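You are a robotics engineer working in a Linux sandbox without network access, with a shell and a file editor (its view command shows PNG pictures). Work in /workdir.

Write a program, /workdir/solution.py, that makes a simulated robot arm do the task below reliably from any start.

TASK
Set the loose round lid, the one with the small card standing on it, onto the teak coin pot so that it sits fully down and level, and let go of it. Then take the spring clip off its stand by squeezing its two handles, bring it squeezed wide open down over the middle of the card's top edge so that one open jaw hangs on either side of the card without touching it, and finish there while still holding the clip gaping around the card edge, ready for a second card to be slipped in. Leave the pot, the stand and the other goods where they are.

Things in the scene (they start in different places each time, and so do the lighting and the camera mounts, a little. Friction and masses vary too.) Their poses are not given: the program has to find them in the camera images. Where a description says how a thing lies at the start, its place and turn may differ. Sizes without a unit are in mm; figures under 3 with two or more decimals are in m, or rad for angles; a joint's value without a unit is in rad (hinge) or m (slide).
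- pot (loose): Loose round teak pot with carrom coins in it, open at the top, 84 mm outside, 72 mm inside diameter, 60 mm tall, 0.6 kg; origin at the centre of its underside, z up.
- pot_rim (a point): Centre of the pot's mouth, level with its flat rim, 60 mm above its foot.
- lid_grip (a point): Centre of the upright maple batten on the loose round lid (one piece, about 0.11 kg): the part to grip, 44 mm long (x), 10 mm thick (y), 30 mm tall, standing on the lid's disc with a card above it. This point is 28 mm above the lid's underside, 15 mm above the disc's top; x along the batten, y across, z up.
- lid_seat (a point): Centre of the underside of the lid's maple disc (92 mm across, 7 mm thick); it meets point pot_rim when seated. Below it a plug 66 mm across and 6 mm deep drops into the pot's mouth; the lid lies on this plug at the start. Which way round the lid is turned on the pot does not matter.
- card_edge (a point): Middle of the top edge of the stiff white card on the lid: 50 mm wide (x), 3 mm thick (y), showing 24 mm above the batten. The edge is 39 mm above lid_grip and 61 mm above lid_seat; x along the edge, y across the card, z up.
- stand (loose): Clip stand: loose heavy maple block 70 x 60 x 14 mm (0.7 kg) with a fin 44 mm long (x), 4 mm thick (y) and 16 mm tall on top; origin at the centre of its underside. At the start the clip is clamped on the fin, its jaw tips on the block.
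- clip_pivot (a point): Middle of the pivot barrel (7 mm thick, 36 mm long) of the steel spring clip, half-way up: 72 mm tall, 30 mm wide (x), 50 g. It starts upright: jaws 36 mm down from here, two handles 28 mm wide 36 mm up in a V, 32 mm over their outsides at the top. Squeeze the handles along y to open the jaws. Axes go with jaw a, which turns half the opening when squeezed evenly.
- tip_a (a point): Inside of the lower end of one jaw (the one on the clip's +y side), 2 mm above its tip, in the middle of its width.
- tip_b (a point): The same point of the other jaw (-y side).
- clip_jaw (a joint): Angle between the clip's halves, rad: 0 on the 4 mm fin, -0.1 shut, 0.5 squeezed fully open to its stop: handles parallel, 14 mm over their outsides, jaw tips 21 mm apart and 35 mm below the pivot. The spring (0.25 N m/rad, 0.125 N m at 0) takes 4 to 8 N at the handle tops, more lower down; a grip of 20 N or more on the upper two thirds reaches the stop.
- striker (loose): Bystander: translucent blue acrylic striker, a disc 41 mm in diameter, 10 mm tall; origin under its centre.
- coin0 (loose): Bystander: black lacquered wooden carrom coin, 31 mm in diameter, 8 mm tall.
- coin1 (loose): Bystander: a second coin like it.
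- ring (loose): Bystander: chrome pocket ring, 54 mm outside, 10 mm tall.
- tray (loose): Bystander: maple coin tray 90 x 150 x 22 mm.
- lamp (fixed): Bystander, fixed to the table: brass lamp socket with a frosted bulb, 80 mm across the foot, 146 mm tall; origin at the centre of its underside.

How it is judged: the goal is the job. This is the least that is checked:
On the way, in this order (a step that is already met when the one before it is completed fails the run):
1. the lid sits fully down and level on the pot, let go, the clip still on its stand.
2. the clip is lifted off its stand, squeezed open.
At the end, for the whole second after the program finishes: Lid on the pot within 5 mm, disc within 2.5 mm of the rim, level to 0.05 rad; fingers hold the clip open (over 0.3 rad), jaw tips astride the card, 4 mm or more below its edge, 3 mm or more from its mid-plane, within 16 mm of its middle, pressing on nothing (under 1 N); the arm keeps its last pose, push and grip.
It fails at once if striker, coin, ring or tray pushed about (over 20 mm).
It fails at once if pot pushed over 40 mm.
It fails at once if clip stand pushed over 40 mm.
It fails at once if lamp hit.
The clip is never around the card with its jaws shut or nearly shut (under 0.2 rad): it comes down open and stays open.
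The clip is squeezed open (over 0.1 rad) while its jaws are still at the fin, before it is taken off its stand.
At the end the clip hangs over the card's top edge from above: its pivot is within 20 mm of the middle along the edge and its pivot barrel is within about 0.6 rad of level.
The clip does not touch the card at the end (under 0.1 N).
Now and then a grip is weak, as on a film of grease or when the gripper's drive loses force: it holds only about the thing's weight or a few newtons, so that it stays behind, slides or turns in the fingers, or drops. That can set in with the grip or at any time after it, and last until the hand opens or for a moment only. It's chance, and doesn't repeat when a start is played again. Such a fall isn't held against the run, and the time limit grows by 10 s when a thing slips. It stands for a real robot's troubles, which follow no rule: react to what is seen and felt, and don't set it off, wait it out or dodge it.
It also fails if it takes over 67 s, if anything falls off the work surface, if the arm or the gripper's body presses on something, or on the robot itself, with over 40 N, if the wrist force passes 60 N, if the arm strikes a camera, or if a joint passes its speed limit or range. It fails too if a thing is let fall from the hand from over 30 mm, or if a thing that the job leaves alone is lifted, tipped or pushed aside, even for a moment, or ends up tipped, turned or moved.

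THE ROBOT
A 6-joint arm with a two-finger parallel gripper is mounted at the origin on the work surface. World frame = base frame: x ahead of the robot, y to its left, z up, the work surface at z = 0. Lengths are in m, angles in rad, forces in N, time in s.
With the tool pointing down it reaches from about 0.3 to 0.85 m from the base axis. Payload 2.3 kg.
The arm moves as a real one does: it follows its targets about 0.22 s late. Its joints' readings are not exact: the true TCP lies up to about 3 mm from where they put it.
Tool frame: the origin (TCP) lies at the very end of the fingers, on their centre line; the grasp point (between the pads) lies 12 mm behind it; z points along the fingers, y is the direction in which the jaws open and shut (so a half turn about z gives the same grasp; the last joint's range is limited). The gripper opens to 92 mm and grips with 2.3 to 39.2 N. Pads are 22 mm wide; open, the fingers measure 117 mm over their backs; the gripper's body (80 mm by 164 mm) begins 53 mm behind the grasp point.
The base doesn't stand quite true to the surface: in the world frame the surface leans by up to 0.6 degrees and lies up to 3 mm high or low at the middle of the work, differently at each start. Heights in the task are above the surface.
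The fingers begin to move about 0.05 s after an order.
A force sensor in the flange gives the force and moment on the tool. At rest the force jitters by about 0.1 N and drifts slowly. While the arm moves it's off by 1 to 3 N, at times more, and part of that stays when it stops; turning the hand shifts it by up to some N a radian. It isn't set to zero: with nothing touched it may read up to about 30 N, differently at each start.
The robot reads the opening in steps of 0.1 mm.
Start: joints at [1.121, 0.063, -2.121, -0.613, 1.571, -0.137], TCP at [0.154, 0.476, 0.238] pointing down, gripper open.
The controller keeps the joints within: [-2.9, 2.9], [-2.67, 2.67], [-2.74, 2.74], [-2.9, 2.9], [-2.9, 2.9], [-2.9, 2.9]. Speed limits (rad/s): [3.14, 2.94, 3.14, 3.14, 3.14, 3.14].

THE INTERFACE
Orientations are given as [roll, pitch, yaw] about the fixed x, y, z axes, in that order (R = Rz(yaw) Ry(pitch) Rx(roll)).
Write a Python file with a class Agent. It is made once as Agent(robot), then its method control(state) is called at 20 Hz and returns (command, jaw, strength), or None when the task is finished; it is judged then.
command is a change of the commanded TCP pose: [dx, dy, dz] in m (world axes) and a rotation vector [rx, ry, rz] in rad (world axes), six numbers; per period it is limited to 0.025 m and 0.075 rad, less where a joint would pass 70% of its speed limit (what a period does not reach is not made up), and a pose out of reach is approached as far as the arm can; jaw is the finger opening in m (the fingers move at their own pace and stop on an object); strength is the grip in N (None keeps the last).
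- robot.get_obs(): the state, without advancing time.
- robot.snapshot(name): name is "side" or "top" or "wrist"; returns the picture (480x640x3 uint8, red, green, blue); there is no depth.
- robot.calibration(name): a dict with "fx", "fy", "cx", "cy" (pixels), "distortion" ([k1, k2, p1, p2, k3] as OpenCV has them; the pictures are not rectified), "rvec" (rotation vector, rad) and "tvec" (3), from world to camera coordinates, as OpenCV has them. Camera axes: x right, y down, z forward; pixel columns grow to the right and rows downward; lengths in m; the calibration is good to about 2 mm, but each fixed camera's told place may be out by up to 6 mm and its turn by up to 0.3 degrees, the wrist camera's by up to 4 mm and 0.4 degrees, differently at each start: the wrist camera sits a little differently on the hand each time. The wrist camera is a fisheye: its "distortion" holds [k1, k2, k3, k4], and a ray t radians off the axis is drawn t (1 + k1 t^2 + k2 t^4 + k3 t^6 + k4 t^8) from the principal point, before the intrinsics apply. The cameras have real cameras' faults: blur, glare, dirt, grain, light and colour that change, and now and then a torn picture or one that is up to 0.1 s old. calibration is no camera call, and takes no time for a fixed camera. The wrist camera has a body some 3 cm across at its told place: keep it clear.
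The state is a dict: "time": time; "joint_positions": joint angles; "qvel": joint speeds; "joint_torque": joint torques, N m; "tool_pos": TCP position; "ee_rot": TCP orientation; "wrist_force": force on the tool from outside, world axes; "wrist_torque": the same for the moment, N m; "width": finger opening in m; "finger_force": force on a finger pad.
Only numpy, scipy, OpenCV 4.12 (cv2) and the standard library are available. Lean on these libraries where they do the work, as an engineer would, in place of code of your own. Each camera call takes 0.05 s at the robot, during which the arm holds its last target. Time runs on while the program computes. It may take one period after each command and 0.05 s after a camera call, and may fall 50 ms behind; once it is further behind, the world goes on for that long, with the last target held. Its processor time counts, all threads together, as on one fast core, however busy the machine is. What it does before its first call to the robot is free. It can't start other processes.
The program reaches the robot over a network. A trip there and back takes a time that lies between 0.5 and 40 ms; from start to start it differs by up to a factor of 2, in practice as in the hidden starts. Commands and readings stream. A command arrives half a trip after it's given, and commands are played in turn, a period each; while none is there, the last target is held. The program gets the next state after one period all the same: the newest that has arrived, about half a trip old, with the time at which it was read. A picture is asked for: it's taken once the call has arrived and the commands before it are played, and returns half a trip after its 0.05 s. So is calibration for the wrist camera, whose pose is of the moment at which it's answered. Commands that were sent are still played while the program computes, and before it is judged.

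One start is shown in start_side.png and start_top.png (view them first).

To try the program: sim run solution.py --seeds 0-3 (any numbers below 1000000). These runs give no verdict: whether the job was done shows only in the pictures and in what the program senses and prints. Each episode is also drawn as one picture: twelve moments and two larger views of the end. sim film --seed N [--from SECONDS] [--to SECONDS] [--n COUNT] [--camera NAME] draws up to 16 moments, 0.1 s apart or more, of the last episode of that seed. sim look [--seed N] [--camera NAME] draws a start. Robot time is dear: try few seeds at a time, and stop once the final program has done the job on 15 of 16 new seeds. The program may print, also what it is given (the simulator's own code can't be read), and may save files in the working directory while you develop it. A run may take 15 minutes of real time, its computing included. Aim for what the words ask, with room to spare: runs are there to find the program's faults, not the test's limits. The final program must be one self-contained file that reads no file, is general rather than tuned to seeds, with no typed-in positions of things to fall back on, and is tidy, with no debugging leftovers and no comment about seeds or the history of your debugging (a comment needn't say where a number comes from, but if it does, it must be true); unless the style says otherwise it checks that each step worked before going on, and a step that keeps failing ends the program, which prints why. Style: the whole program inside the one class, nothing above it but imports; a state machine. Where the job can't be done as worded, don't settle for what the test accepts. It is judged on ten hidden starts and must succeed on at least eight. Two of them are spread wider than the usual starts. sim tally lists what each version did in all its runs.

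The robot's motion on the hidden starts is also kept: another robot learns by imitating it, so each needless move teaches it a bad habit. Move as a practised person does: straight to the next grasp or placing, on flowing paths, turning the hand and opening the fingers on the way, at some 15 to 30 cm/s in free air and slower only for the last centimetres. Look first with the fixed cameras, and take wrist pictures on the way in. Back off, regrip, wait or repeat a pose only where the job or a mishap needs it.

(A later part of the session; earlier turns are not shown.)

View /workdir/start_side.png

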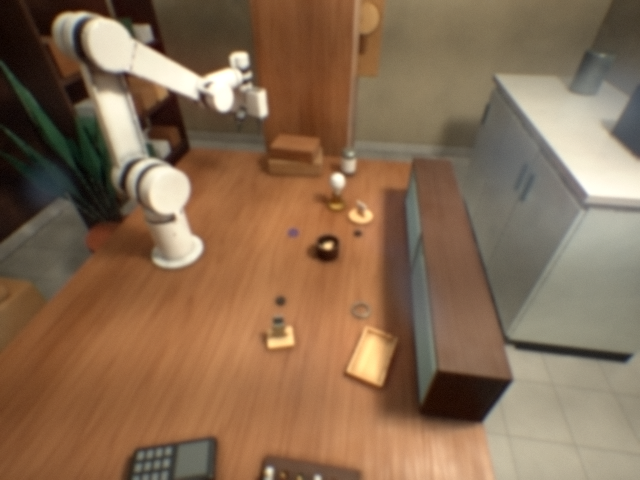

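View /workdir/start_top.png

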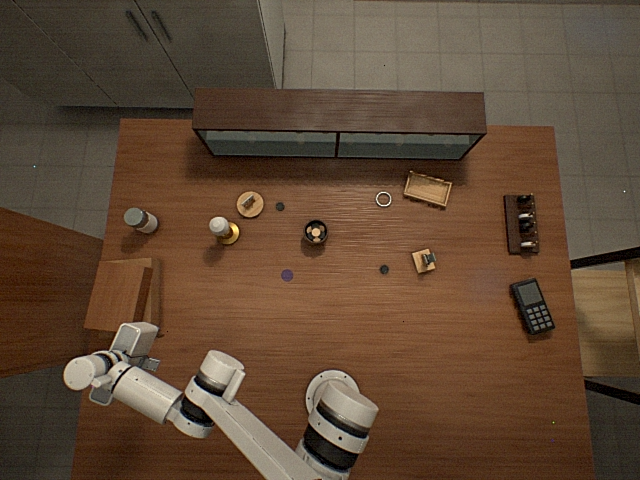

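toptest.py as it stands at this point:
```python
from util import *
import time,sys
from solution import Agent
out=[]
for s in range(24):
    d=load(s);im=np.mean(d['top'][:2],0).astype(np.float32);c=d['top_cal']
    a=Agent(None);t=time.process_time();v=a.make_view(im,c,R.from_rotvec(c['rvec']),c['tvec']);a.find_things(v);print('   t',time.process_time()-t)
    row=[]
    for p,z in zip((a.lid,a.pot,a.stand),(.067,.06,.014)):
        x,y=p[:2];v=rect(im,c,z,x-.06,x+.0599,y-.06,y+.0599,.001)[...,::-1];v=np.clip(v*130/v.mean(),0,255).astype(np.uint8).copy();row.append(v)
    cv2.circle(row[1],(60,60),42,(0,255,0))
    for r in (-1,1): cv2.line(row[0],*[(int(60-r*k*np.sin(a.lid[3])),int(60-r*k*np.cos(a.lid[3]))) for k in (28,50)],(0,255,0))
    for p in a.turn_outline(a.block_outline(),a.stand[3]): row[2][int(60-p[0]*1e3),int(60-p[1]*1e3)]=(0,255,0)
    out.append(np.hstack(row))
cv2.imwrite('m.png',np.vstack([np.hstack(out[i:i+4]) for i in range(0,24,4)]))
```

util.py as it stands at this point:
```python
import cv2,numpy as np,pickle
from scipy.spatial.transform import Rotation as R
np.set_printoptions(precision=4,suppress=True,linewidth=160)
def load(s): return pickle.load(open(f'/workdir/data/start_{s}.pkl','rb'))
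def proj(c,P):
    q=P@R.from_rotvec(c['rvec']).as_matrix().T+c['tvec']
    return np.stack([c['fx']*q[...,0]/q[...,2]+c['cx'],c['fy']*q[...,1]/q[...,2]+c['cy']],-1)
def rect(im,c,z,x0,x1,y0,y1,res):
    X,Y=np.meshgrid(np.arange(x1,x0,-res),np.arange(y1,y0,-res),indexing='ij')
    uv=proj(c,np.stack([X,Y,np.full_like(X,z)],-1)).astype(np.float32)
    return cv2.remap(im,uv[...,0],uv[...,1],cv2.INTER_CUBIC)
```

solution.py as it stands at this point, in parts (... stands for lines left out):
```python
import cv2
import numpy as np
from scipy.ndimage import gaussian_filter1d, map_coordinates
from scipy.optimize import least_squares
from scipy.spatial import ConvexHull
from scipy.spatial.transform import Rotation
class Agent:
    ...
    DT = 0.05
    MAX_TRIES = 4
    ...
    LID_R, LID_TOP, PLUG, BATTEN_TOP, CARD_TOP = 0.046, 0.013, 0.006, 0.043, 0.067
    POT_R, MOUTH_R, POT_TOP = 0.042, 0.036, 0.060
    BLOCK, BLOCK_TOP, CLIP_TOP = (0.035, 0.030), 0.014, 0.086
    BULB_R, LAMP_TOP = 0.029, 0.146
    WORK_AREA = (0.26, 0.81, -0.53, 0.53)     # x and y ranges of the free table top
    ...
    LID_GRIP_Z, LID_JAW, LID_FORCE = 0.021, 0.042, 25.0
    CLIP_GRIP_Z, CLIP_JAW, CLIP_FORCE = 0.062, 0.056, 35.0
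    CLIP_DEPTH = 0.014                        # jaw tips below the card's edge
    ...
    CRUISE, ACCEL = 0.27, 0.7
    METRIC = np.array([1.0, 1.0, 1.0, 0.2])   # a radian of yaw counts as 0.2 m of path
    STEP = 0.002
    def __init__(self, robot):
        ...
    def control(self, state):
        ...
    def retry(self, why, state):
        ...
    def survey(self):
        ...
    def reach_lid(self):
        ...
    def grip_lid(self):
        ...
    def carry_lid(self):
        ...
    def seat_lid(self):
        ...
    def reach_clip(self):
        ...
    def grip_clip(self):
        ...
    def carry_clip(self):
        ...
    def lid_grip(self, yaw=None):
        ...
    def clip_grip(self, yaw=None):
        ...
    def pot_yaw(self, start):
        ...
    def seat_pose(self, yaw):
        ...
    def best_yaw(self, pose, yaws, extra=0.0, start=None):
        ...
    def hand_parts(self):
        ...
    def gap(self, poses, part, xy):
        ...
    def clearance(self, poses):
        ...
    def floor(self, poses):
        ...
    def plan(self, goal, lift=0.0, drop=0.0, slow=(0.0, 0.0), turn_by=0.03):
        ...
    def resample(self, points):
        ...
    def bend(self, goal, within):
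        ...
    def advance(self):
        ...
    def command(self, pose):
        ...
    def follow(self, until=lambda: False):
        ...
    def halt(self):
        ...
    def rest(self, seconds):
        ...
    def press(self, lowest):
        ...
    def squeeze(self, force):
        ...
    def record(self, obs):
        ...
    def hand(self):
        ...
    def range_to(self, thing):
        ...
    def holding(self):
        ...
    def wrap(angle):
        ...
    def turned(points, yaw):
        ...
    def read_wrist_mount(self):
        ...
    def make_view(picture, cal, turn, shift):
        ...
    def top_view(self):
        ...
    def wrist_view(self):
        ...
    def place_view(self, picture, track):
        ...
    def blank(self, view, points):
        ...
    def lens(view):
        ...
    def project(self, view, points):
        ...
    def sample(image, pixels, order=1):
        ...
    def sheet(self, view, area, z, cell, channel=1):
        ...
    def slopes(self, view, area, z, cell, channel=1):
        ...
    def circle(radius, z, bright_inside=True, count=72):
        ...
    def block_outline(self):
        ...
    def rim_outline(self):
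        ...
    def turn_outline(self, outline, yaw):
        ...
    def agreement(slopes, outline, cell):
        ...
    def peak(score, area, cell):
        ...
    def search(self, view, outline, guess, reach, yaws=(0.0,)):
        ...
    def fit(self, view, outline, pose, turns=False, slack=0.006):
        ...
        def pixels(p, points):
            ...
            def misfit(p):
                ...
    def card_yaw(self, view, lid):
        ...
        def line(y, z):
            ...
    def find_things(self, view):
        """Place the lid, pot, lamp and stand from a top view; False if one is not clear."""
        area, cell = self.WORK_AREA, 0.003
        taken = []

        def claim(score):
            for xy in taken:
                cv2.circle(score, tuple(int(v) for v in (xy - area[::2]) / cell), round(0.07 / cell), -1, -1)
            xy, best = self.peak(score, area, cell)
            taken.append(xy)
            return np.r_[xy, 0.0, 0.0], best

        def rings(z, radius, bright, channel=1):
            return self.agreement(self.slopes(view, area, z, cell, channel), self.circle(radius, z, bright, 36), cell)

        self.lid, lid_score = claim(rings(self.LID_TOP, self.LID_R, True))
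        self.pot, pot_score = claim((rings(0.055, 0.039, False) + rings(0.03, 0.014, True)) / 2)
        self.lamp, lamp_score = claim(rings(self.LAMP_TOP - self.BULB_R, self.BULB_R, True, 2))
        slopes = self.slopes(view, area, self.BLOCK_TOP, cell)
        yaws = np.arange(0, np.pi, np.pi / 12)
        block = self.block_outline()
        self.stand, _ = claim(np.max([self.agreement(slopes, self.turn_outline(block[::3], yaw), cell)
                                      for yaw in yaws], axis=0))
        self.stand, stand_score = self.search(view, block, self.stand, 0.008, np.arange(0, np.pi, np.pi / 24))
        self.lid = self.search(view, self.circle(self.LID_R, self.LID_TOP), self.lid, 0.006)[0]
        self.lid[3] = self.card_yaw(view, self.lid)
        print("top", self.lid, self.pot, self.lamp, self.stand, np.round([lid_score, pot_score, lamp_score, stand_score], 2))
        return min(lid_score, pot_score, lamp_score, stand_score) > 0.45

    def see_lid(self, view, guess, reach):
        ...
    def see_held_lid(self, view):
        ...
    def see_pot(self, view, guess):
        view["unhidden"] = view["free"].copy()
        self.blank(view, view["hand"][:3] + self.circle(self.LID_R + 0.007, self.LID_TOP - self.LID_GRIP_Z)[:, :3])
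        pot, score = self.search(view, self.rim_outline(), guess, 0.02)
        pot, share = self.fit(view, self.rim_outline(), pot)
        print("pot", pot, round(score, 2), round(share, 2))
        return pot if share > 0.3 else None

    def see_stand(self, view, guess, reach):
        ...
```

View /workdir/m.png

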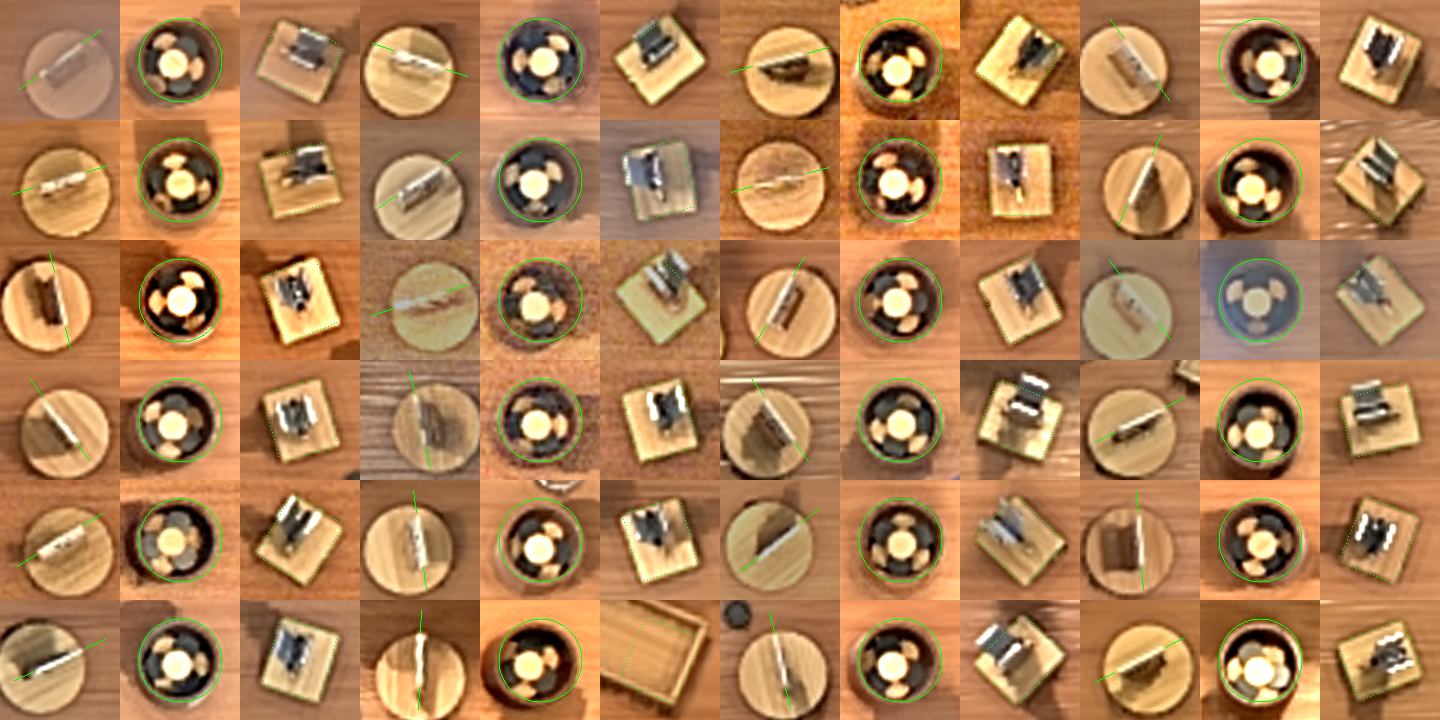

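```bash
cd /workdir; python3 - <<'E'
s=open('solution.py').read()
s=s.replace('''        area, cell = self.WORK_AREA, 0.003
''','''        area, cell = self.WORK_AREA, 0.002
''')
s=s.replace('''        yaws = np.arange(0, np.pi, np.pi / 12)
        block = self.block_outline()
        self.stand, _ = claim(np.max([self.agreement(slopes, self.turn_outline(block[::3], yaw), cell)
                                      for yaw in yaws], axis=0))
        self.stand, stand_score = self.search(view, block, self.stand, 0.008, np.arange(0, np.pi, np.pi / 24))
''','''        yaws = np.arange(0, np.pi, np.pi / 24)
        block = self.block_outline()
        oblong = np.max([self.agreement(slopes, self.turn_outline(block[::3], yaw), cell) for yaw in yaws], axis=0)
        grey = self.sheet(view, area, 0.06, cell, 2)[0] - self.sheet(view, area, 0.06, cell, 0)[0]
        steel = cv2.GaussianBlur(grey, (0, 0), 0.008 / cell) - cv2.blur(grey, (45, 45))
        self.stand, _ = claim(oblong + 0.25 * np.tanh(steel / 0.15))
        self.stand, stand_score = self.search(view, block, self.stand, 0.008, yaws)
''')
s=s.replace("self.rim_outline(), guess, 0.02)","self.rim_outline(), guess, 0.028)")
open('solution.py','w').write(s)
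E
OMP_NUM_THREADS=1 OPENCV_FOR_THREADS_NUM=1 python3 toptest.py | awk 'NR%2{print $(NF-8),$(NF-7),$(NF-6),$(NF-5),$(NF-4),$(NF-3),$(NF-2),$(NF-1),$NF} NR==48'
cat > tail.txt <<'E'


_Base = Agent
class Agent(_Base):
    def __init__(s, robot):
        s.D = dict(log=[], pics=[], tops=[]); s.t0 = __import__('time').time()
        super().__init__(robot)
    def place_view(s, picture, track):
        s.D['pics'].append(dict(im=picture, track=list(track), state=s.state.__name__, held=s.held,
            **{k: np.array(getattr(s, k)) for k in ('lid', 'pot', 'stand', 'in_hand') if getattr(s, k, None) is not None}))
        return super().place_view(picture, track)
    def top_view(s):
        v = super().top_view(); s.D['tops'].append((s.obs['time'], (np.exp(v['log']) - 8).round().astype(np.uint8))); return v
    def dump(s):
        import pickle
        s.D.update(mount=s.mount, wrist_cal=s.wrist_cal, top_cal=s.top_cal)
        pickle.dump(s.D, open('/workdir/data/run_%s.pkl' % open('/workdir/seed_%s.txt' % SLOT).read().strip(), 'wb'))
    def control(s, st):
        name = s.state.__name__
        try: r = super().control(st)
        except Exception: s.dump(); raise
        new = s.state.__name__ if s.state else None
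        if new != name: print('  %.2f -> %s w=%.4f f=%.1f' % (st['time'], new, st['width'], st['finger_force']))
        s.D['log'].append((st, s.target.copy(), name, s.jaw))
        if r is None or new != name or st['time']>60: s.dump() if r is None or DUMP else 0
        return r
E
cat > go.sh <<'E'
#!/bin/bash
# recorded runs: go.sh seeds...
cd /workdir
one(){ slot=$1; shift; (cat solution.py; echo "SLOT='$slot';DUMP=${DUMP:-0}"; cat tail.txt) > dbg_$slot.py
 for s in "$@"; do echo $s > seed_$slot.txt; sim run dbg_$slot.py --seeds $s > data/out_$s.txt 2>&1; done; }
one a "$@"
for s in "$@"; do cat data/out_$s.txt; done
E
chmod +x go.sh; ./go.sh 0 8
```

```text
[ 0.4977 -0.0343 0. 1.1781] [0.94 0.87 0.93 0.81]
] [0.5897 0.1072 0. 2.2253] [0.99 0.9 0.97 0.75]
[ 0.5417 -0.2603 0. 2.4871] [0.99 0.83 0.79 0.86]
0.5717 -0.0128 0. 2.7489] [0.99 0.82 0.64 0.9 ]
[ 0.5112 -0.1683 0. 1.8326] [0.97 0.91 0.97 0.84]
] [0.4102 0.3452 0. 0.2618] [0.99 0.9 0.95 0.76]
[0.5377 0.1922 0. 0. ] [0.98 0.84 0.93 0.87]
] [0.6012 0.0712 0. 0.7854] [0.98 0.79 0.84 0.77]
] [0.5577 0.1732 0. 0.3927] [0.99 0.94 0.98 0.94]
[ 0.6797 -0.0843 0. 0.7854] [0.93 0.88 0.94 0.73]
0.5617 -0.0403 0. 0.5236] [0.99 0.92 0.95 0.9 ]
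] [0.5172 0.2837 0. 0.6545] [0.99 0.87 0.98 0.82]
] [0.4312 0.1432 0. 0.2618] [0.99 0.82 0.94 0.91]
[ 0.5937 -0.0603 0. 0.2618] [0.93 0.84 0.8 0.93]
[ 0.6922 -0.0783 0. 1.1781] [0.96 0.88 0.88 0.77]
] [0.5792 0.1812 0. 1.8326] [0.98 0.81 0.95 0.74]
[0.6377 0.0272 0. 2.618 ] [0.97 0.74 0.94 0.88]
] [0.5257 0.2077 0. 0.2618] [0.99 0.78 0.96 0.87]
[0.5712 0.2952 0. 0.7854] [0.95 0.96 0.97 0.7 ]
] [0.4452 0.0717 0. 2.7489] [0.89 0.87 0.96 0.82]
] [0.5692 0.1297 0. 2.8798] [0.98 0.94 0.98 0.93]
] [0.5157 0.2637 0. 2.8798] [0.96 0.87 0.88 0.63]
] [0.4692 0.3797 0. 2.3562] [0.99 0.86 0.76 0.78]
[ 0.4137 -0.2363 0. 1.9635] [0.99 0.6 0.95 0.89]
   t 0.06891524300000018
seed 0: ran (19.47 s, 0.07 s of it while the program computed)
  peaks (forces smoothed over 0.04 s; joint_speed as a share of its limit): {'wrist_N': 10.36, 'joint_speed': 0.38}
  printed:
    top [0.6005 0.187  0.     2.17  ] [ 0.42  -0.314  0.     0.   ] [0.608 0.424 0.    0.   ] [ 0.49769584 -0.03430416  0.          1.17809725] [0.94 0.87 0.93 0.81]
      0.00 -> reach_lid w=0.0918 f=0.0
    lid [0.58963368 0.18634243 0.00466754 2.205     ] 0.94 0.58
    lid [0.59579106 0.17862462 0.00522314 2.17      ] 0.95 0.82
      5.05 -> grip_lid w=0.0420 f=0.0
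      5.55 -> carry_lid w=0.0098 f=25.0
    pot [ 4.12907757e-01 -3.11148740e-01  1.82277938e-03 -2.27164953e-07] 0.6 0.63
    pot [ 4.12954079e-01 -3.11576925e-01  3.01075493e-03 -5.47078912e-07] 0.58 0.58
    pot [ 4.12921605e-01 -3.11540543e-01  3.42900622e-03  9.47894764e-09] 0.41 0.61
    held [-0.01088518 -0.00088233 -0.02440155] 0.44 0.89
      9.44 -> seat_lid w=0.0098 f=25.0
    seat True [ 3.85978735e-04 -1.64147240e-04 -2.81772567e-03 -1.17472858e-05]
      10.79 -> reach_clip w=0.0294 f=0.0
    lid [ 0.41377973 -0.31211106  0.05982846  2.1       ] 0.56 0.88
    after [ 4.72039547e-04 -4.06443667e-04  5.63542780e-03  3.15160440e+00] [ 8.58124160e-04 -5.70518461e-04  5.68177021e-02  2.10000023e+00]
    stand [ 4.89496250e-01 -3.20433383e-02  1.15111157e-03  1.15255677e+00] 0.64 0.96
    stand [ 4.89965014e-01 -3.13552494e-02  2.41537117e-04  1.14296115e+00] 0.76 0.83
      13.97 -> grip_clip w=0.0561 f=0.0
      14.62 -> carry_clip w=0.0135 f=34.9
      18.11 -> None w=0.0135 f=34.9
seed 0 drawn, picture: /workdir/pics/film_28_0.png
1 run
seed 8: ran (8.5 s, 0.06 s of it while the program computed)
  peaks (forces smoothed over 0.04 s; joint_speed as a share of its limit): {'wrist_N': 0.79, 'joint_speed': 0.33}
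  printed:
    top [ 0.427 -0.253  0.     0.21 ] [0.442 0.07  0.    0.   ] [0.558 0.314 0.    0.   ] [0.55769584 0.17319584 0.         0.39269908] [0.99 0.95 0.98 0.94]
      0.00 -> reach_lid w=0.0918 f=0.0
    lid [ 0.42439381 -0.24658277  0.0018146   0.245     ] 0.53 0.98
    lid [ 0.42449276 -0.24655706  0.00176684  0.245     ] 0.67 1.0
      5.39 -> grip_lid w=0.0420 f=0.0
    7.2 s: the batten is not between the fingers
      7.19 -> None w=0.0004 f=0.0
seed 8 drawn, picture: /workdir/pics/film_29_8.png
1 run
```

View /workdir/pics/film_28_0.png

```bash
cd /workdir; cat > showlog.py <<'E'
from util import *
import sys
D=pickle.load(open(f'data/run_{sys.argv[1]}.pkl','rb'));a,b=float(sys.argv[2]),float(sys.argv[3]);k=int(sys.argv[4]) if len(sys.argv)>4 else 1
for st,t,n,j in D['log'][::k]:
    if a<=st['time']<=b: print('%.2f'%st['time'],n,np.round(st['tool_pos']*1e3,1),np.round(st['ee_rot'],3),np.round(t*1e3,1),np.round(st['wrist_force'],1),np.round(st['wrist_torque'],2),'w %.1f f %.1f'%(st['width']*1e3,st['finger_force']))
E
python3 showlog.py 8 0 8 3; python3 showlog.py 0 9 11.3
```

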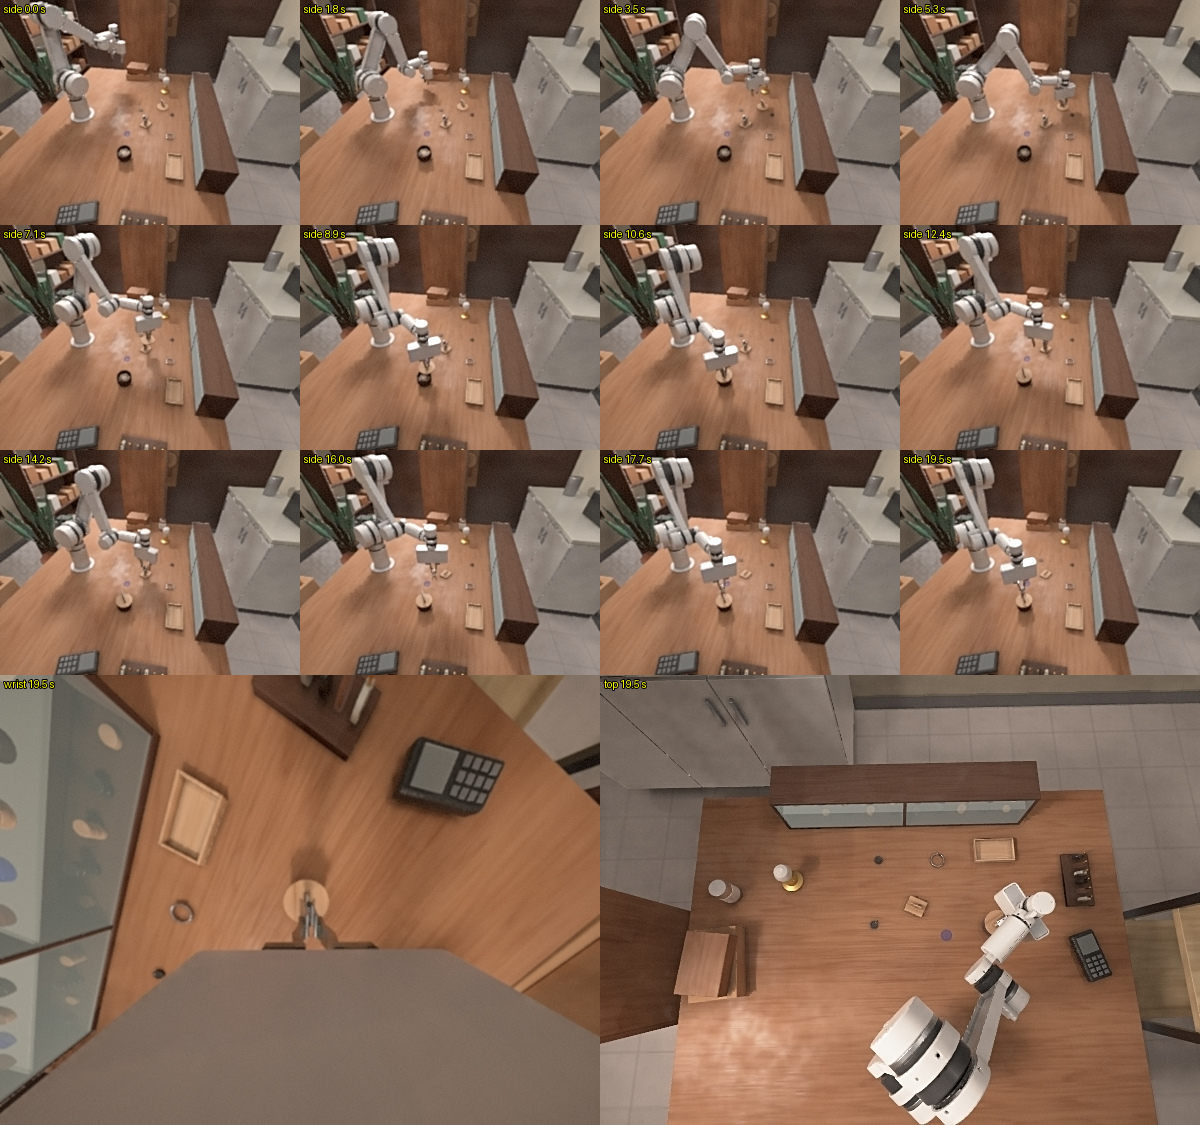

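```text
0.00 survey [153.7 475.5 238. ] [-3.141  0.001  1.258] [ 153.8  475.5  236.3 1257.9] [-0.3  0.5  9.7] [-0.11  0.14 -0.01] w 91.8 f 0.0
0.33 reach_lid [153.8 475.7 238.1] [-3.141  0.001  1.258] [ 154.1  474.7  220.5 1256.7] [-0.1  0.2  9.3] [-0.13  0.15 -0.01] w 84.7 f 0.0
0.47 reach_lid [154.6 477.3 234.2] [ 3.141 -0.007  1.258] [ 154.6  473.2  189.  1254.5] [ 0.1  1.  10.2] [-0.1   0.14 -0.  ] w 65.8 f 0.0
0.62 reach_lid [154.7 476.4 213.8] [ 3.141 -0.007  1.257] [ 155.3  471.3  148.5 1251.6] [-0.4  1.4 10.6] [-0.1   0.13 -0.01] w 46.5 f 0.0
0.78 reach_lid [155.4 475.1 180.2] [ 3.141 -0.005  1.255] [ 156.1  469.3  107.9 1248.7] [ 0.1  1.3 10. ] [-0.1   0.14 -0.01] w 42.2 f 0.0
0.93 reach_lid [155.9 472.9 140.1] [ 3.141 -0.002  1.252] [ 156.8  467.3   69.2 1245.7] [0.  1.4 9.2] [-0.11  0.14 -0.01] w 42.0 f 0.0
1.07 reach_lid [156.5 470.7  99.7] [-3.141  0.001  1.249] [ 159.9  459.1   48.5 1233.4] [-0.4  0.7 10.3] [-0.1   0.14 -0.01] w 42.0 f 0.0
1.23 reach_lid [157.3 465.2  64.8] [-3.141  0.007  1.243] [ 167.9  437.8   46.8 1201.5] [-0.1  1.3  9.1] [-0.09  0.15 -0.02] w 42.0 f 0.0
1.38 reach_lid [161.7 452.3  48.8] [-3.14   0.008  1.225] [ 180.8  403.4   48.9 1150. ] [0.  1.8 9.4] [-0.07  0.16 -0.04] w 42.0 f 0.0
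1.52 reach_lid [171.6 428.5  47.3] [-3.141  0.003  1.189] [ 194.5  366.8   51.1 1095.4] [-0.6  2.   9.8] [-0.05  0.15 -0.03] w 42.0 f 0.0
1.68 reach_lid [184.5 395.3  48.8] [-3.141  0.002  1.139] [ 208.2  330.3   53.3 1040.7] [-0.9  1.9 10.5] [-0.08  0.15 -0.03] w 42.0 f 0.0
1.82 reach_lid [198.2 359.6  51. ] [-3.141  0.002  1.086] [221.9 293.8  55.6 986.1] [-1.9  2.2  9.8] [-0.08  0.15 -0.03] w 42.0 f 0.0
1.98 reach_lid [212.1 323.2  53.2] [-3.141  0.001  1.031] [235.6 257.3  57.8 931.4] [-0.8  2.2  9.7] [-0.06  0.16 -0.03] w 42.0 f 0.0
2.12 reach_lid [226.3 288.2  54.1] [-3.139  0.01   0.976] [249.3 220.7  60.  876.7] [-1.8  2.3  9.3] [-0.09  0.17 -0.04] w 42.0 f 0.0
2.27 reach_lid [248.9 261.4  58. ] [-3.14   0.011  0.922] [263.  184.2  62.3 822.1] [-1.6  3.3  8.9] [-0.02  0.16 -0.04] w 42.0 f 0.0
2.42 reach_lid [272.2 233.6  61.8] [-3.139  0.015  0.867] [276.7 147.7  64.5 767.4] [-1.7  3.3  9.3] [-0.03  0.14 -0.06] w 42.0 f 0.0
2.58 reach_lid [293.6 202.8  64.9] [-3.139  0.021  0.812] [290.4 111.1  66.7 712.8] [-2.5  3.   9.4] [-0.01  0.15 -0.07] w 42.0 f 0.0
2.73 reach_lid [312.6 169.5  67.9] [-3.138  0.024  0.758] [304.1  74.6  69.  658.1] [-3.   4.2  9.7] [-0.    0.15 -0.07] w 42.0 f 0.0
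2.88 reach_lid [328.5 134.1  70.3] [-3.137  0.026  0.703] [317.8  38.1  71.2 603.5] [-2.8  3.6  9.9] [-0.01  0.14 -0.07] w 42.0 f 0.0
3.02 reach_lid [341.2  97.7  71.8] [-3.135  0.03   0.648] [331.5   1.5  73.4 548.8] [-3.7  3.9  9.9] [ 0.01  0.16 -0.07] w 42.0 f 0.0
3.17 reach_lid [355.2  61.5  74. ] [-3.135  0.03   0.593] [345.2 -35.   75.7 494.2] [-3.   5.1  9.8] [ 0.01  0.16 -0.08] w 42.0 f 0.0
3.33 reach_lid [369.   25.1  76.2] [-3.135  0.03   0.538] [358.9 -71.5  77.9 439.5] [-2.5  5.  10.1] [ 0.02  0.16 -0.09] w 42.0 f 0.0
3.48 reach_lid [382.8 -11.2  78.4] [-3.135  0.029  0.484] [ 372.6 -108.    80.1  384.9] [-3.8  4.9  9.8] [ 0.03  0.15 -0.07] w 42.0 f 0.0
3.62 reach_lid [396.9 -47.8  81.2] [-3.136  0.028  0.429] [ 386.3 -144.6   82.4  330.2] [-3.4  6.2 10.1] [ 0.04  0.15 -0.11] w 42.0 f 0.0
3.77 reach_lid [410.7 -84.3  83.4] [-3.136  0.028  0.374] [ 398.7 -177.6   84.4  280.8] [-2.9  5.3 10.5] [ 0.05  0.14 -0.09] w 42.0 f 0.0
3.92 reach_lid [ 424.1 -120.    85.6] [-3.137  0.028  0.321] [ 407.8 -201.8   85.9  244.7] [-2.  6.  9.] [ 0.05  0.14 -0.08] w 42.0 f 0.0
4.08 reach_lid [ 435.3 -150.3   87.5] [-3.137  0.027  0.276] [ 414.9 -220.8   87.   220.7] [-4.   6.7 10.3] [ 0.05  0.14 -0.08] w 42.0 f 0.0
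4.34 reach_lid [ 448.  -185.8   89.7] [-3.136  0.028  0.232] [ 420.4 -235.8   88.9  240.9] [-2.7  7.1  9.2] [ 0.03  0.13 -0.1 ] w 42.0 f 0.0
4.49 reach_lid [ 451.2 -195.7   91.2] [-3.136  0.029  0.235] [ 424.  -245.3   77.9  244.9] [-3.3  6.5  9.7] [ 0.08  0.16 -0.09] w 42.0 f 0.0
4.64 reach_lid [ 456.6 -208.1   89.2] [-3.138  0.027  0.241] [ 424.5 -246.5   64.1  245. ] [-2.8  6.7 10.5] [ 0.03  0.15 -0.08] w 42.0 f 0.0
4.79 reach_lid [ 458.2 -214.2   76.6] [-3.136  0.029  0.243] [ 424.5 -246.6   52.3  245. ] [-3.   6.6  9.9] [ 0.06  0.14 -0.09] w 42.0 f 0.0
4.94 reach_lid [ 457.8 -215.4   63. ] [-3.133  0.032  0.245] [ 424.5 -246.6   42.2  245. ] [-3.2  7.1 10.4] [ 0.04  0.15 -0.08] w 42.0 f 0.0
5.09 reach_lid [ 458.7 -216.3   52.9] [-3.135  0.03   0.245] [ 424.5 -246.6   33.5  245. ] [-3.1  6.6 10.5] [ 0.07  0.14 -0.09] w 42.0 f 0.0
5.24 reach_lid [ 459.  -216.7   43.7] [-3.136  0.029  0.245] [ 424.5 -246.6   25.8  245. ] [-2.8  7.  10.1] [ 0.06  0.16 -0.08] w 42.0 f 0.0
5.39 reach_lid [ 459.1 -216.8   35.3] [-3.136  0.029  0.245] [ 424.5 -246.6   22.8  245. ] [-3.6  6.6  9.6] [ 0.06  0.15 -0.08] w 42.0 f 0.0
5.54 grip_lid [ 458.8 -216.7   28.4] [-3.135  0.029  0.245] [ 424.5 -246.6   22.8  245. ] [-3.3  6.6  9.6] [ 0.06  0.16 -0.09] w 42.0 f 0.0
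5.69 grip_lid [ 459.  -216.8   26.6] [-3.136  0.029  0.245] [ 424.5 -246.6   22.8  245. ] [-2.7  7.  10. ] [ 0.06  0.13 -0.08] w 28.8 f 0.0
5.84 grip_lid [ 459.4 -217.1   26.9] [-3.138  0.027  0.245] [ 424.5 -246.6   22.8  245. ] [-2.8  6.7  9.8] [ 0.07  0.15 -0.1 ] w 9.5 f 0.0
5.99 grip_lid [ 459.3 -217.    26.5] [-3.137  0.028  0.245] [ 424.5 -246.6   22.8  245. ] [-3.2  6.4  9.8] [ 0.05  0.14 -0.09] w 0.4 f 0.0
6.14 grip_lid [ 459.2 -216.9   26.2] [-3.137  0.028  0.245] [ 424.5 -246.6   22.8  245. ] [-3.   6.4 10. ] [ 0.06  0.13 -0.07] w 0.4 f 0.0
6.29 grip_lid [ 459.2 -216.9   26.1] [-3.137  0.028  0.245] [ 424.5 -246.6   22.8  245. ] [-3.1  6.4 10.1] [ 0.07  0.14 -0.09] w 0.4 f 0.0
6.44 grip_lid [ 459.2 -216.9   26.1] [-3.137  0.028  0.245] [ 424.5 -246.6   22.8  245. ] [-2.9  6.4  9.8] [ 0.07  0.13 -0.09] w 0.4 f 0.0
6.59 grip_lid [ 459.1 -216.9   26.1] [-3.137  0.028  0.245] [ 424.5 -246.6   22.8  245. ] [-2.9  6.1  9.8] [ 0.06  0.15 -0.09] w 0.4 f 0.0
6.74 grip_lid [ 459.1 -216.9   26.1] [-3.137  0.028  0.245] [ 424.5 -246.6   22.8  245. ] [-2.8  6.2 10.1] [ 0.06  0.14 -0.09] w 0.4 f 0.0
6.89 grip_lid [ 459.1 -216.9   26.1] [-3.137  0.028  0.245] [ 424.5 -246.6   22.8  245. ] [-2.7  6.1 10.1] [ 0.06  0.14 -0.09] w 0.4 f 0.0
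7.04 grip_lid [ 459.1 -216.9   26.1] [-3.137  0.028  0.245] [ 424.5 -246.6   22.8  245. ] [-2.8  6.2  9.9] [ 0.07  0.14 -0.09] w 0.4 f 0.0
7.19 grip_lid [ 459.1 -216.9   26.1] [-3.137  0.028  0.245] [ 424.5 -246.6   22.8  245. ] [-2.9  6.4  9.5] [ 0.06  0.15 -0.08] w 0.4 f 0.0
9.04 carry_lid [ 426.4 -301.2  113.8] [-3.141 -0.002 -1.052] [  420.5  -316.5   106.6 -1051.6] [  9.4  -4.4 -20.1] [-0.22 -0.13 -0.06] w 9.8 f 25.0
9.09 carry_lid [ 425.2 -304.7  113.2] [-3.141 -0.002 -1.052] [  420.   -317.9   104.2 -1051.6] [  9.1  -4.5 -19.8] [-0.22 -0.15 -0.05] w 9.8 f 25.0
9.14 carry_lid [ 423.8 -307.6  111.9] [-3.141  0.    -1.052] [  419.7  -318.8   101.7 -1051.6] [  9.9  -4.  -19.9] [-0.21 -0.16 -0.05] w 9.8 f 25.0
9.19 carry_lid [ 422.6 -310.2  110.3] [ 3.141  0.001 -1.052] [  419.5  -319.4    99.2 -1051.6] [  9.6  -4.9 -20. ] [-0.23 -0.15 -0.06] w 9.8 f 25.0
9.24 carry_lid [ 421.8 -312.6  108.6] [ 3.141  0.001 -1.052] [  419.3  -319.9    96.7 -1051.6] [  9.5  -4.2 -20.2] [-0.21 -0.14 -0.05] w 9.8 f 25.0
9.29 carry_lid [ 421.1 -314.5  106.6] [ 3.141  0.001 -1.052] [  419.2  -320.2    94.2 -1051.6] [ 10.1  -4.4 -20.4] [-0.23 -0.15 -0.06] w 9.8 f 25.0
9.34 carry_lid [ 420.6 -316.   104.2] [ 3.141  0.001 -1.052] [  419.1  -320.4    91.7 -1051.6] [ 10.2  -4.1 -20.3] [-0.21 -0.15 -0.06] w 9.8 f 25.0
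9.39 carry_lid [ 420.1 -317.1  101.8] [ 3.141  0.001 -1.052] [  419.1  -320.6    90.4 -1051.6] [  9.2  -4.1 -20.2] [-0.22 -0.15 -0.07] w 9.8 f 25.0
9.44 carry_lid [ 419.9 -318.    99.4] [ 3.141  0.001 -1.052] [  419.1  -320.6    89.7 -1051.6] [  9.1  -4.1 -19.6] [-0.21 -0.12 -0.05] w 9.8 f 25.0
9.49 seat_lid [ 419.8 -318.8   97.2] [ 3.141  0.001 -1.052] [  419.1  -320.6    88.9 -1051.6] [  9.4  -4.5 -20.4] [-0.21 -0.14 -0.06] w 9.8 f 25.0
9.54 seat_lid [ 419.7 -319.4   95. ] [ 3.141  0.001 -1.051] [  419.1  -320.6    88.2 -1051.6] [  9.8  -4.4 -20.8] [-0.22 -0.15 -0.06] w 9.8 f 25.0
9.59 seat_lid [ 419.7 -319.8   93.2] [ 3.141  0.001 -1.051] [  419.1  -320.6    87.4 -1051.6] [  9.8  -4.4 -20.1] [-0.23 -0.14 -0.05] w 9.8 f 25.0
9.64 seat_lid [ 419.7 -320.1   91.8] [ 3.142  0.001 -1.051] [  419.1  -320.6    86.7 -1051.6] [ 10.1  -4.9 -20.2] [-0.23 -0.14 -0.05] w 9.8 f 25.0
9.69 seat_lid [ 419.7 -320.4   90.8] [-3.141  0.    -1.051] [  419.1  -320.6    85.9 -1051.6] [  9.8  -4.4 -20.2] [-0.23 -0.14 -0.06] w 9.8 f 25.0
9.74 seat_lid [ 419.7 -320.5   90. ] [-3.141 -0.    -1.051] [  419.1  -320.6    85.2 -1051.6] [  9.1  -4.5 -20.1] [-0.24 -0.15 -0.06] w 9.8 f 25.0
9.79 seat_lid [ 419.6 -320.5   89.2] [-3.141 -0.001 -1.051] [  419.1  -320.6    84.4 -1051.6] [  9.4  -4.4 -20.2] [-0.23 -0.15 -0.05] w 9.8 f 25.0
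9.84 seat_lid [ 419.6 -320.5   88.5] [-3.141 -0.001 -1.051] [  419.1  -320.6    83.7 -1051.6] [  9.7  -4.7 -19.7] [-0.22 -0.16 -0.07] w 9.8 f 25.0
9.89 seat_lid [ 419.5 -320.5   87.7] [-3.141 -0.001 -1.051] [  419.1  -320.6    82.9 -1051.6] [  9.2  -4.8 -20. ] [-0.21 -0.14 -0.06] w 9.8 f 25.0
9.94 seat_lid [ 419.5 -320.5   86.9] [-3.141 -0.001 -1.051] [  419.1  -320.6    82.2 -1051.6] [  9.7  -4.4 -20. ] [-0.22 -0.14 -0.08] w 9.8 f 25.0
9.99 seat_lid [ 419.4 -320.5   86.1] [-3.141 -0.001 -1.051] [  419.1  -320.6    81.4 -1051.6] [  9.4  -4.5 -20. ] [-0.22 -0.13 -0.08] w 9.8 f 25.0
10.04 seat_lid [ 419.4 -320.5   85.2] [-3.141 -0.001 -1.051] [  419.1  -320.6    80.7 -1051.6] [  9.2  -4.4 -20. ] [-0.22 -0.13 -0.06] w 9.8 f 25.0
10.09 seat_lid [ 419.3 -320.5   84.3] [-3.141 -0.    -1.052] [  419.1  -320.6    79.9 -1051.6] [  9.5  -4.3 -19.8] [-0.22 -0.14 -0.08] w 9.8 f 25.0
10.14 seat_lid [ 419.3 -320.4   83.5] [-3.141 -0.    -1.052] [  419.1  -320.6    79.2 -1051.6] [  9.6  -4.  -20. ] [-0.22 -0.16 -0.07] w 9.8 f 25.0
10.19 seat_lid [ 419.2 -320.4   82.7] [-3.142 -0.    -1.052] [  419.1  -320.6    78.4 -1051.6] [  9.9  -3.9 -19.8] [-0.21 -0.15 -0.06] w 9.8 f 25.0
10.24 seat_lid [ 419.2 -320.4   81.9] [-3.142 -0.    -1.052] [  419.1  -320.6    77.7 -1051.6] [  9.6  -4.3 -19.8] [-0.21 -0.14 -0.06] w 9.8 f 25.0
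10.29 seat_lid [ 419.2 -320.4   81.2] [-3.142 -0.    -1.052] [  419.1  -320.6    77.4 -1051.6] [  9.7  -4.8 -20.1] [-0.22 -0.14 -0.08] w 9.8 f 25.0
10.34 seat_lid [ 419.2 -320.4   80.4] [-3.142 -0.    -1.052] [  419.1  -320.6    77.4 -1051.6] [  9.7  -4.6 -20.2] [-0.22 -0.14 -0.06] w 9.8 f 25.0
10.39 seat_lid [ 419.2 -320.4   79.6] [-3.142  0.    -1.052] [  419.1  -320.6    77.4 -1051.6] [  9.7  -4.2 -20.6] [-0.22 -0.14 -0.06] w 9.8 f 25.0
10.44 seat_lid [ 419.1 -320.4   78.9] [ 3.142  0.    -1.052] [  419.1  -320.6    77.4 -1051.6] [  9.5  -4.  -19.9] [-0.21 -0.14 -0.06] w 9.8 f 25.0
10.49 seat_lid [ 419.3 -320.5   78.6] [-3.141 -0.    -1.052] [  419.1  -320.6    78.6 -1051.6] [  8.   -3.3 -13.1] [ 0.24  0.22 -0.04] w 9.8 f 25.0
10.54 seat_lid [ 419.5 -320.7   78.6] [-3.141 -0.002 -1.052] [  419.1  -320.6    78.6 -1051.6] [  8.6  -3.  -12.9] [ 0.28  0.21 -0.06] w 9.8 f 25.0
10.59 seat_lid [ 419.5 -320.8   78.6] [-3.141 -0.002 -1.052] [  419.1  -320.6    78.6 -1051.6] [  8.5  -2.8 -12.8] [ 0.27  0.24 -0.06] w 9.8 f 25.0
10.64 seat_lid [ 419.4 -320.7   78.5] [-3.141 -0.001 -1.052] [  419.1  -320.6    78.6 -1051.6] [  9.4  -4.5 -19.2] [-0.2  -0.14 -0.06] w 12.0 f 0.0
10.69 seat_lid [ 419.4 -320.7   78.5] [-3.141 -0.001 -1.052] [  419.1  -320.6    78.6 -1051.6] [  9.5  -4.1 -18.8] [-0.19 -0.15 -0.07] w 17.0 f 0.0
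10.74 seat_lid [ 419.4 -320.7   78.4] [-3.141 -0.001 -1.052] [  419.1  -320.6    78.6 -1051.6] [  9.7  -4.5 -18.8] [-0.21 -0.14 -0.07] w 23.0 f 0.0
10.79 seat_lid [ 419.3 -320.5   78.3] [-3.141 -0.001 -1.052] [  419.1  -320.6    80.3 -1051.6] [  9.3  -4.4 -19. ] [-0.21 -0.14 -0.06] w 29.4 f 0.0
10.84 reach_clip [ 419.2 -320.5   78.3] [-3.142 -0.    -1.052] [  419.1  -320.6    83.8 -1051.6] [  9.7  -4.2 -18.9] [-0.2  -0.16 -0.06] w 35.9 f 0.0
10.89 reach_clip [ 419.2 -320.4   78.4] [ 3.142  0.    -1.052] [  419.1  -320.6    89.1 -1051.6] [  9.5  -4.4 -18.5] [-0.2  -0.14 -0.07] w 42.3 f 0.0
10.94 reach_clip [ 419.  -320.3   78.6] [ 3.141  0.001 -1.052] [  419.1  -320.6    96.1 -1051.6] [  9.7  -4.5 -19.2] [-0.21 -0.16 -0.07] w 48.9 f 0.0
10.99 reach_clip [ 418.7 -320.    79.2] [ 3.141  0.002 -1.052] [  419.1  -320.5   104.8 -1051.6] [  9.5  -4.1 -19.7] [-0.22 -0.15 -0.06] w 53.5 f 0.0
11.04 reach_clip [ 418.3 -319.6   80.7] [ 3.14   0.004 -1.052] [  419.1  -320.5   115.3 -1051.8] [  9.7  -4.6 -19.7] [-0.23 -0.15 -0.06] w 55.1 f 0.0
11.09 reach_clip [ 417.8 -319.1   83.6] [ 3.14   0.006 -1.052] [  419.2  -320.    126.  -1053.4] [  9.6  -4.7 -20.2] [-0.22 -0.12 -0.08] w 55.7 f 0.0
11.14 reach_clip [ 417.5 -318.8   88.3] [ 3.14   0.008 -1.052] [  419.7  -318.4   134.5 -1059.4] [  8.7  -4.6 -19.9] [-0.21 -0.14 -0.07] w 55.9 f 0.0
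11.19 reach_clip [ 417.6 -318.8   94.9] [ 3.14   0.008 -1.052] [  420.6  -314.9   139.5 -1071.7] [  8.9  -3.9 -20.4] [-0.22 -0.13 -0.06] w 55.9 f 0.0
11.30 reach_clip [ 418.4 -319.6  114. ] [ 3.141  0.003 -1.055] [  421.9  -310.4   141.8 -1087.6] [  9.1  -4.8 -19.1] [-0.2  -0.14 -0.07] w 55.9 f 0.0
```

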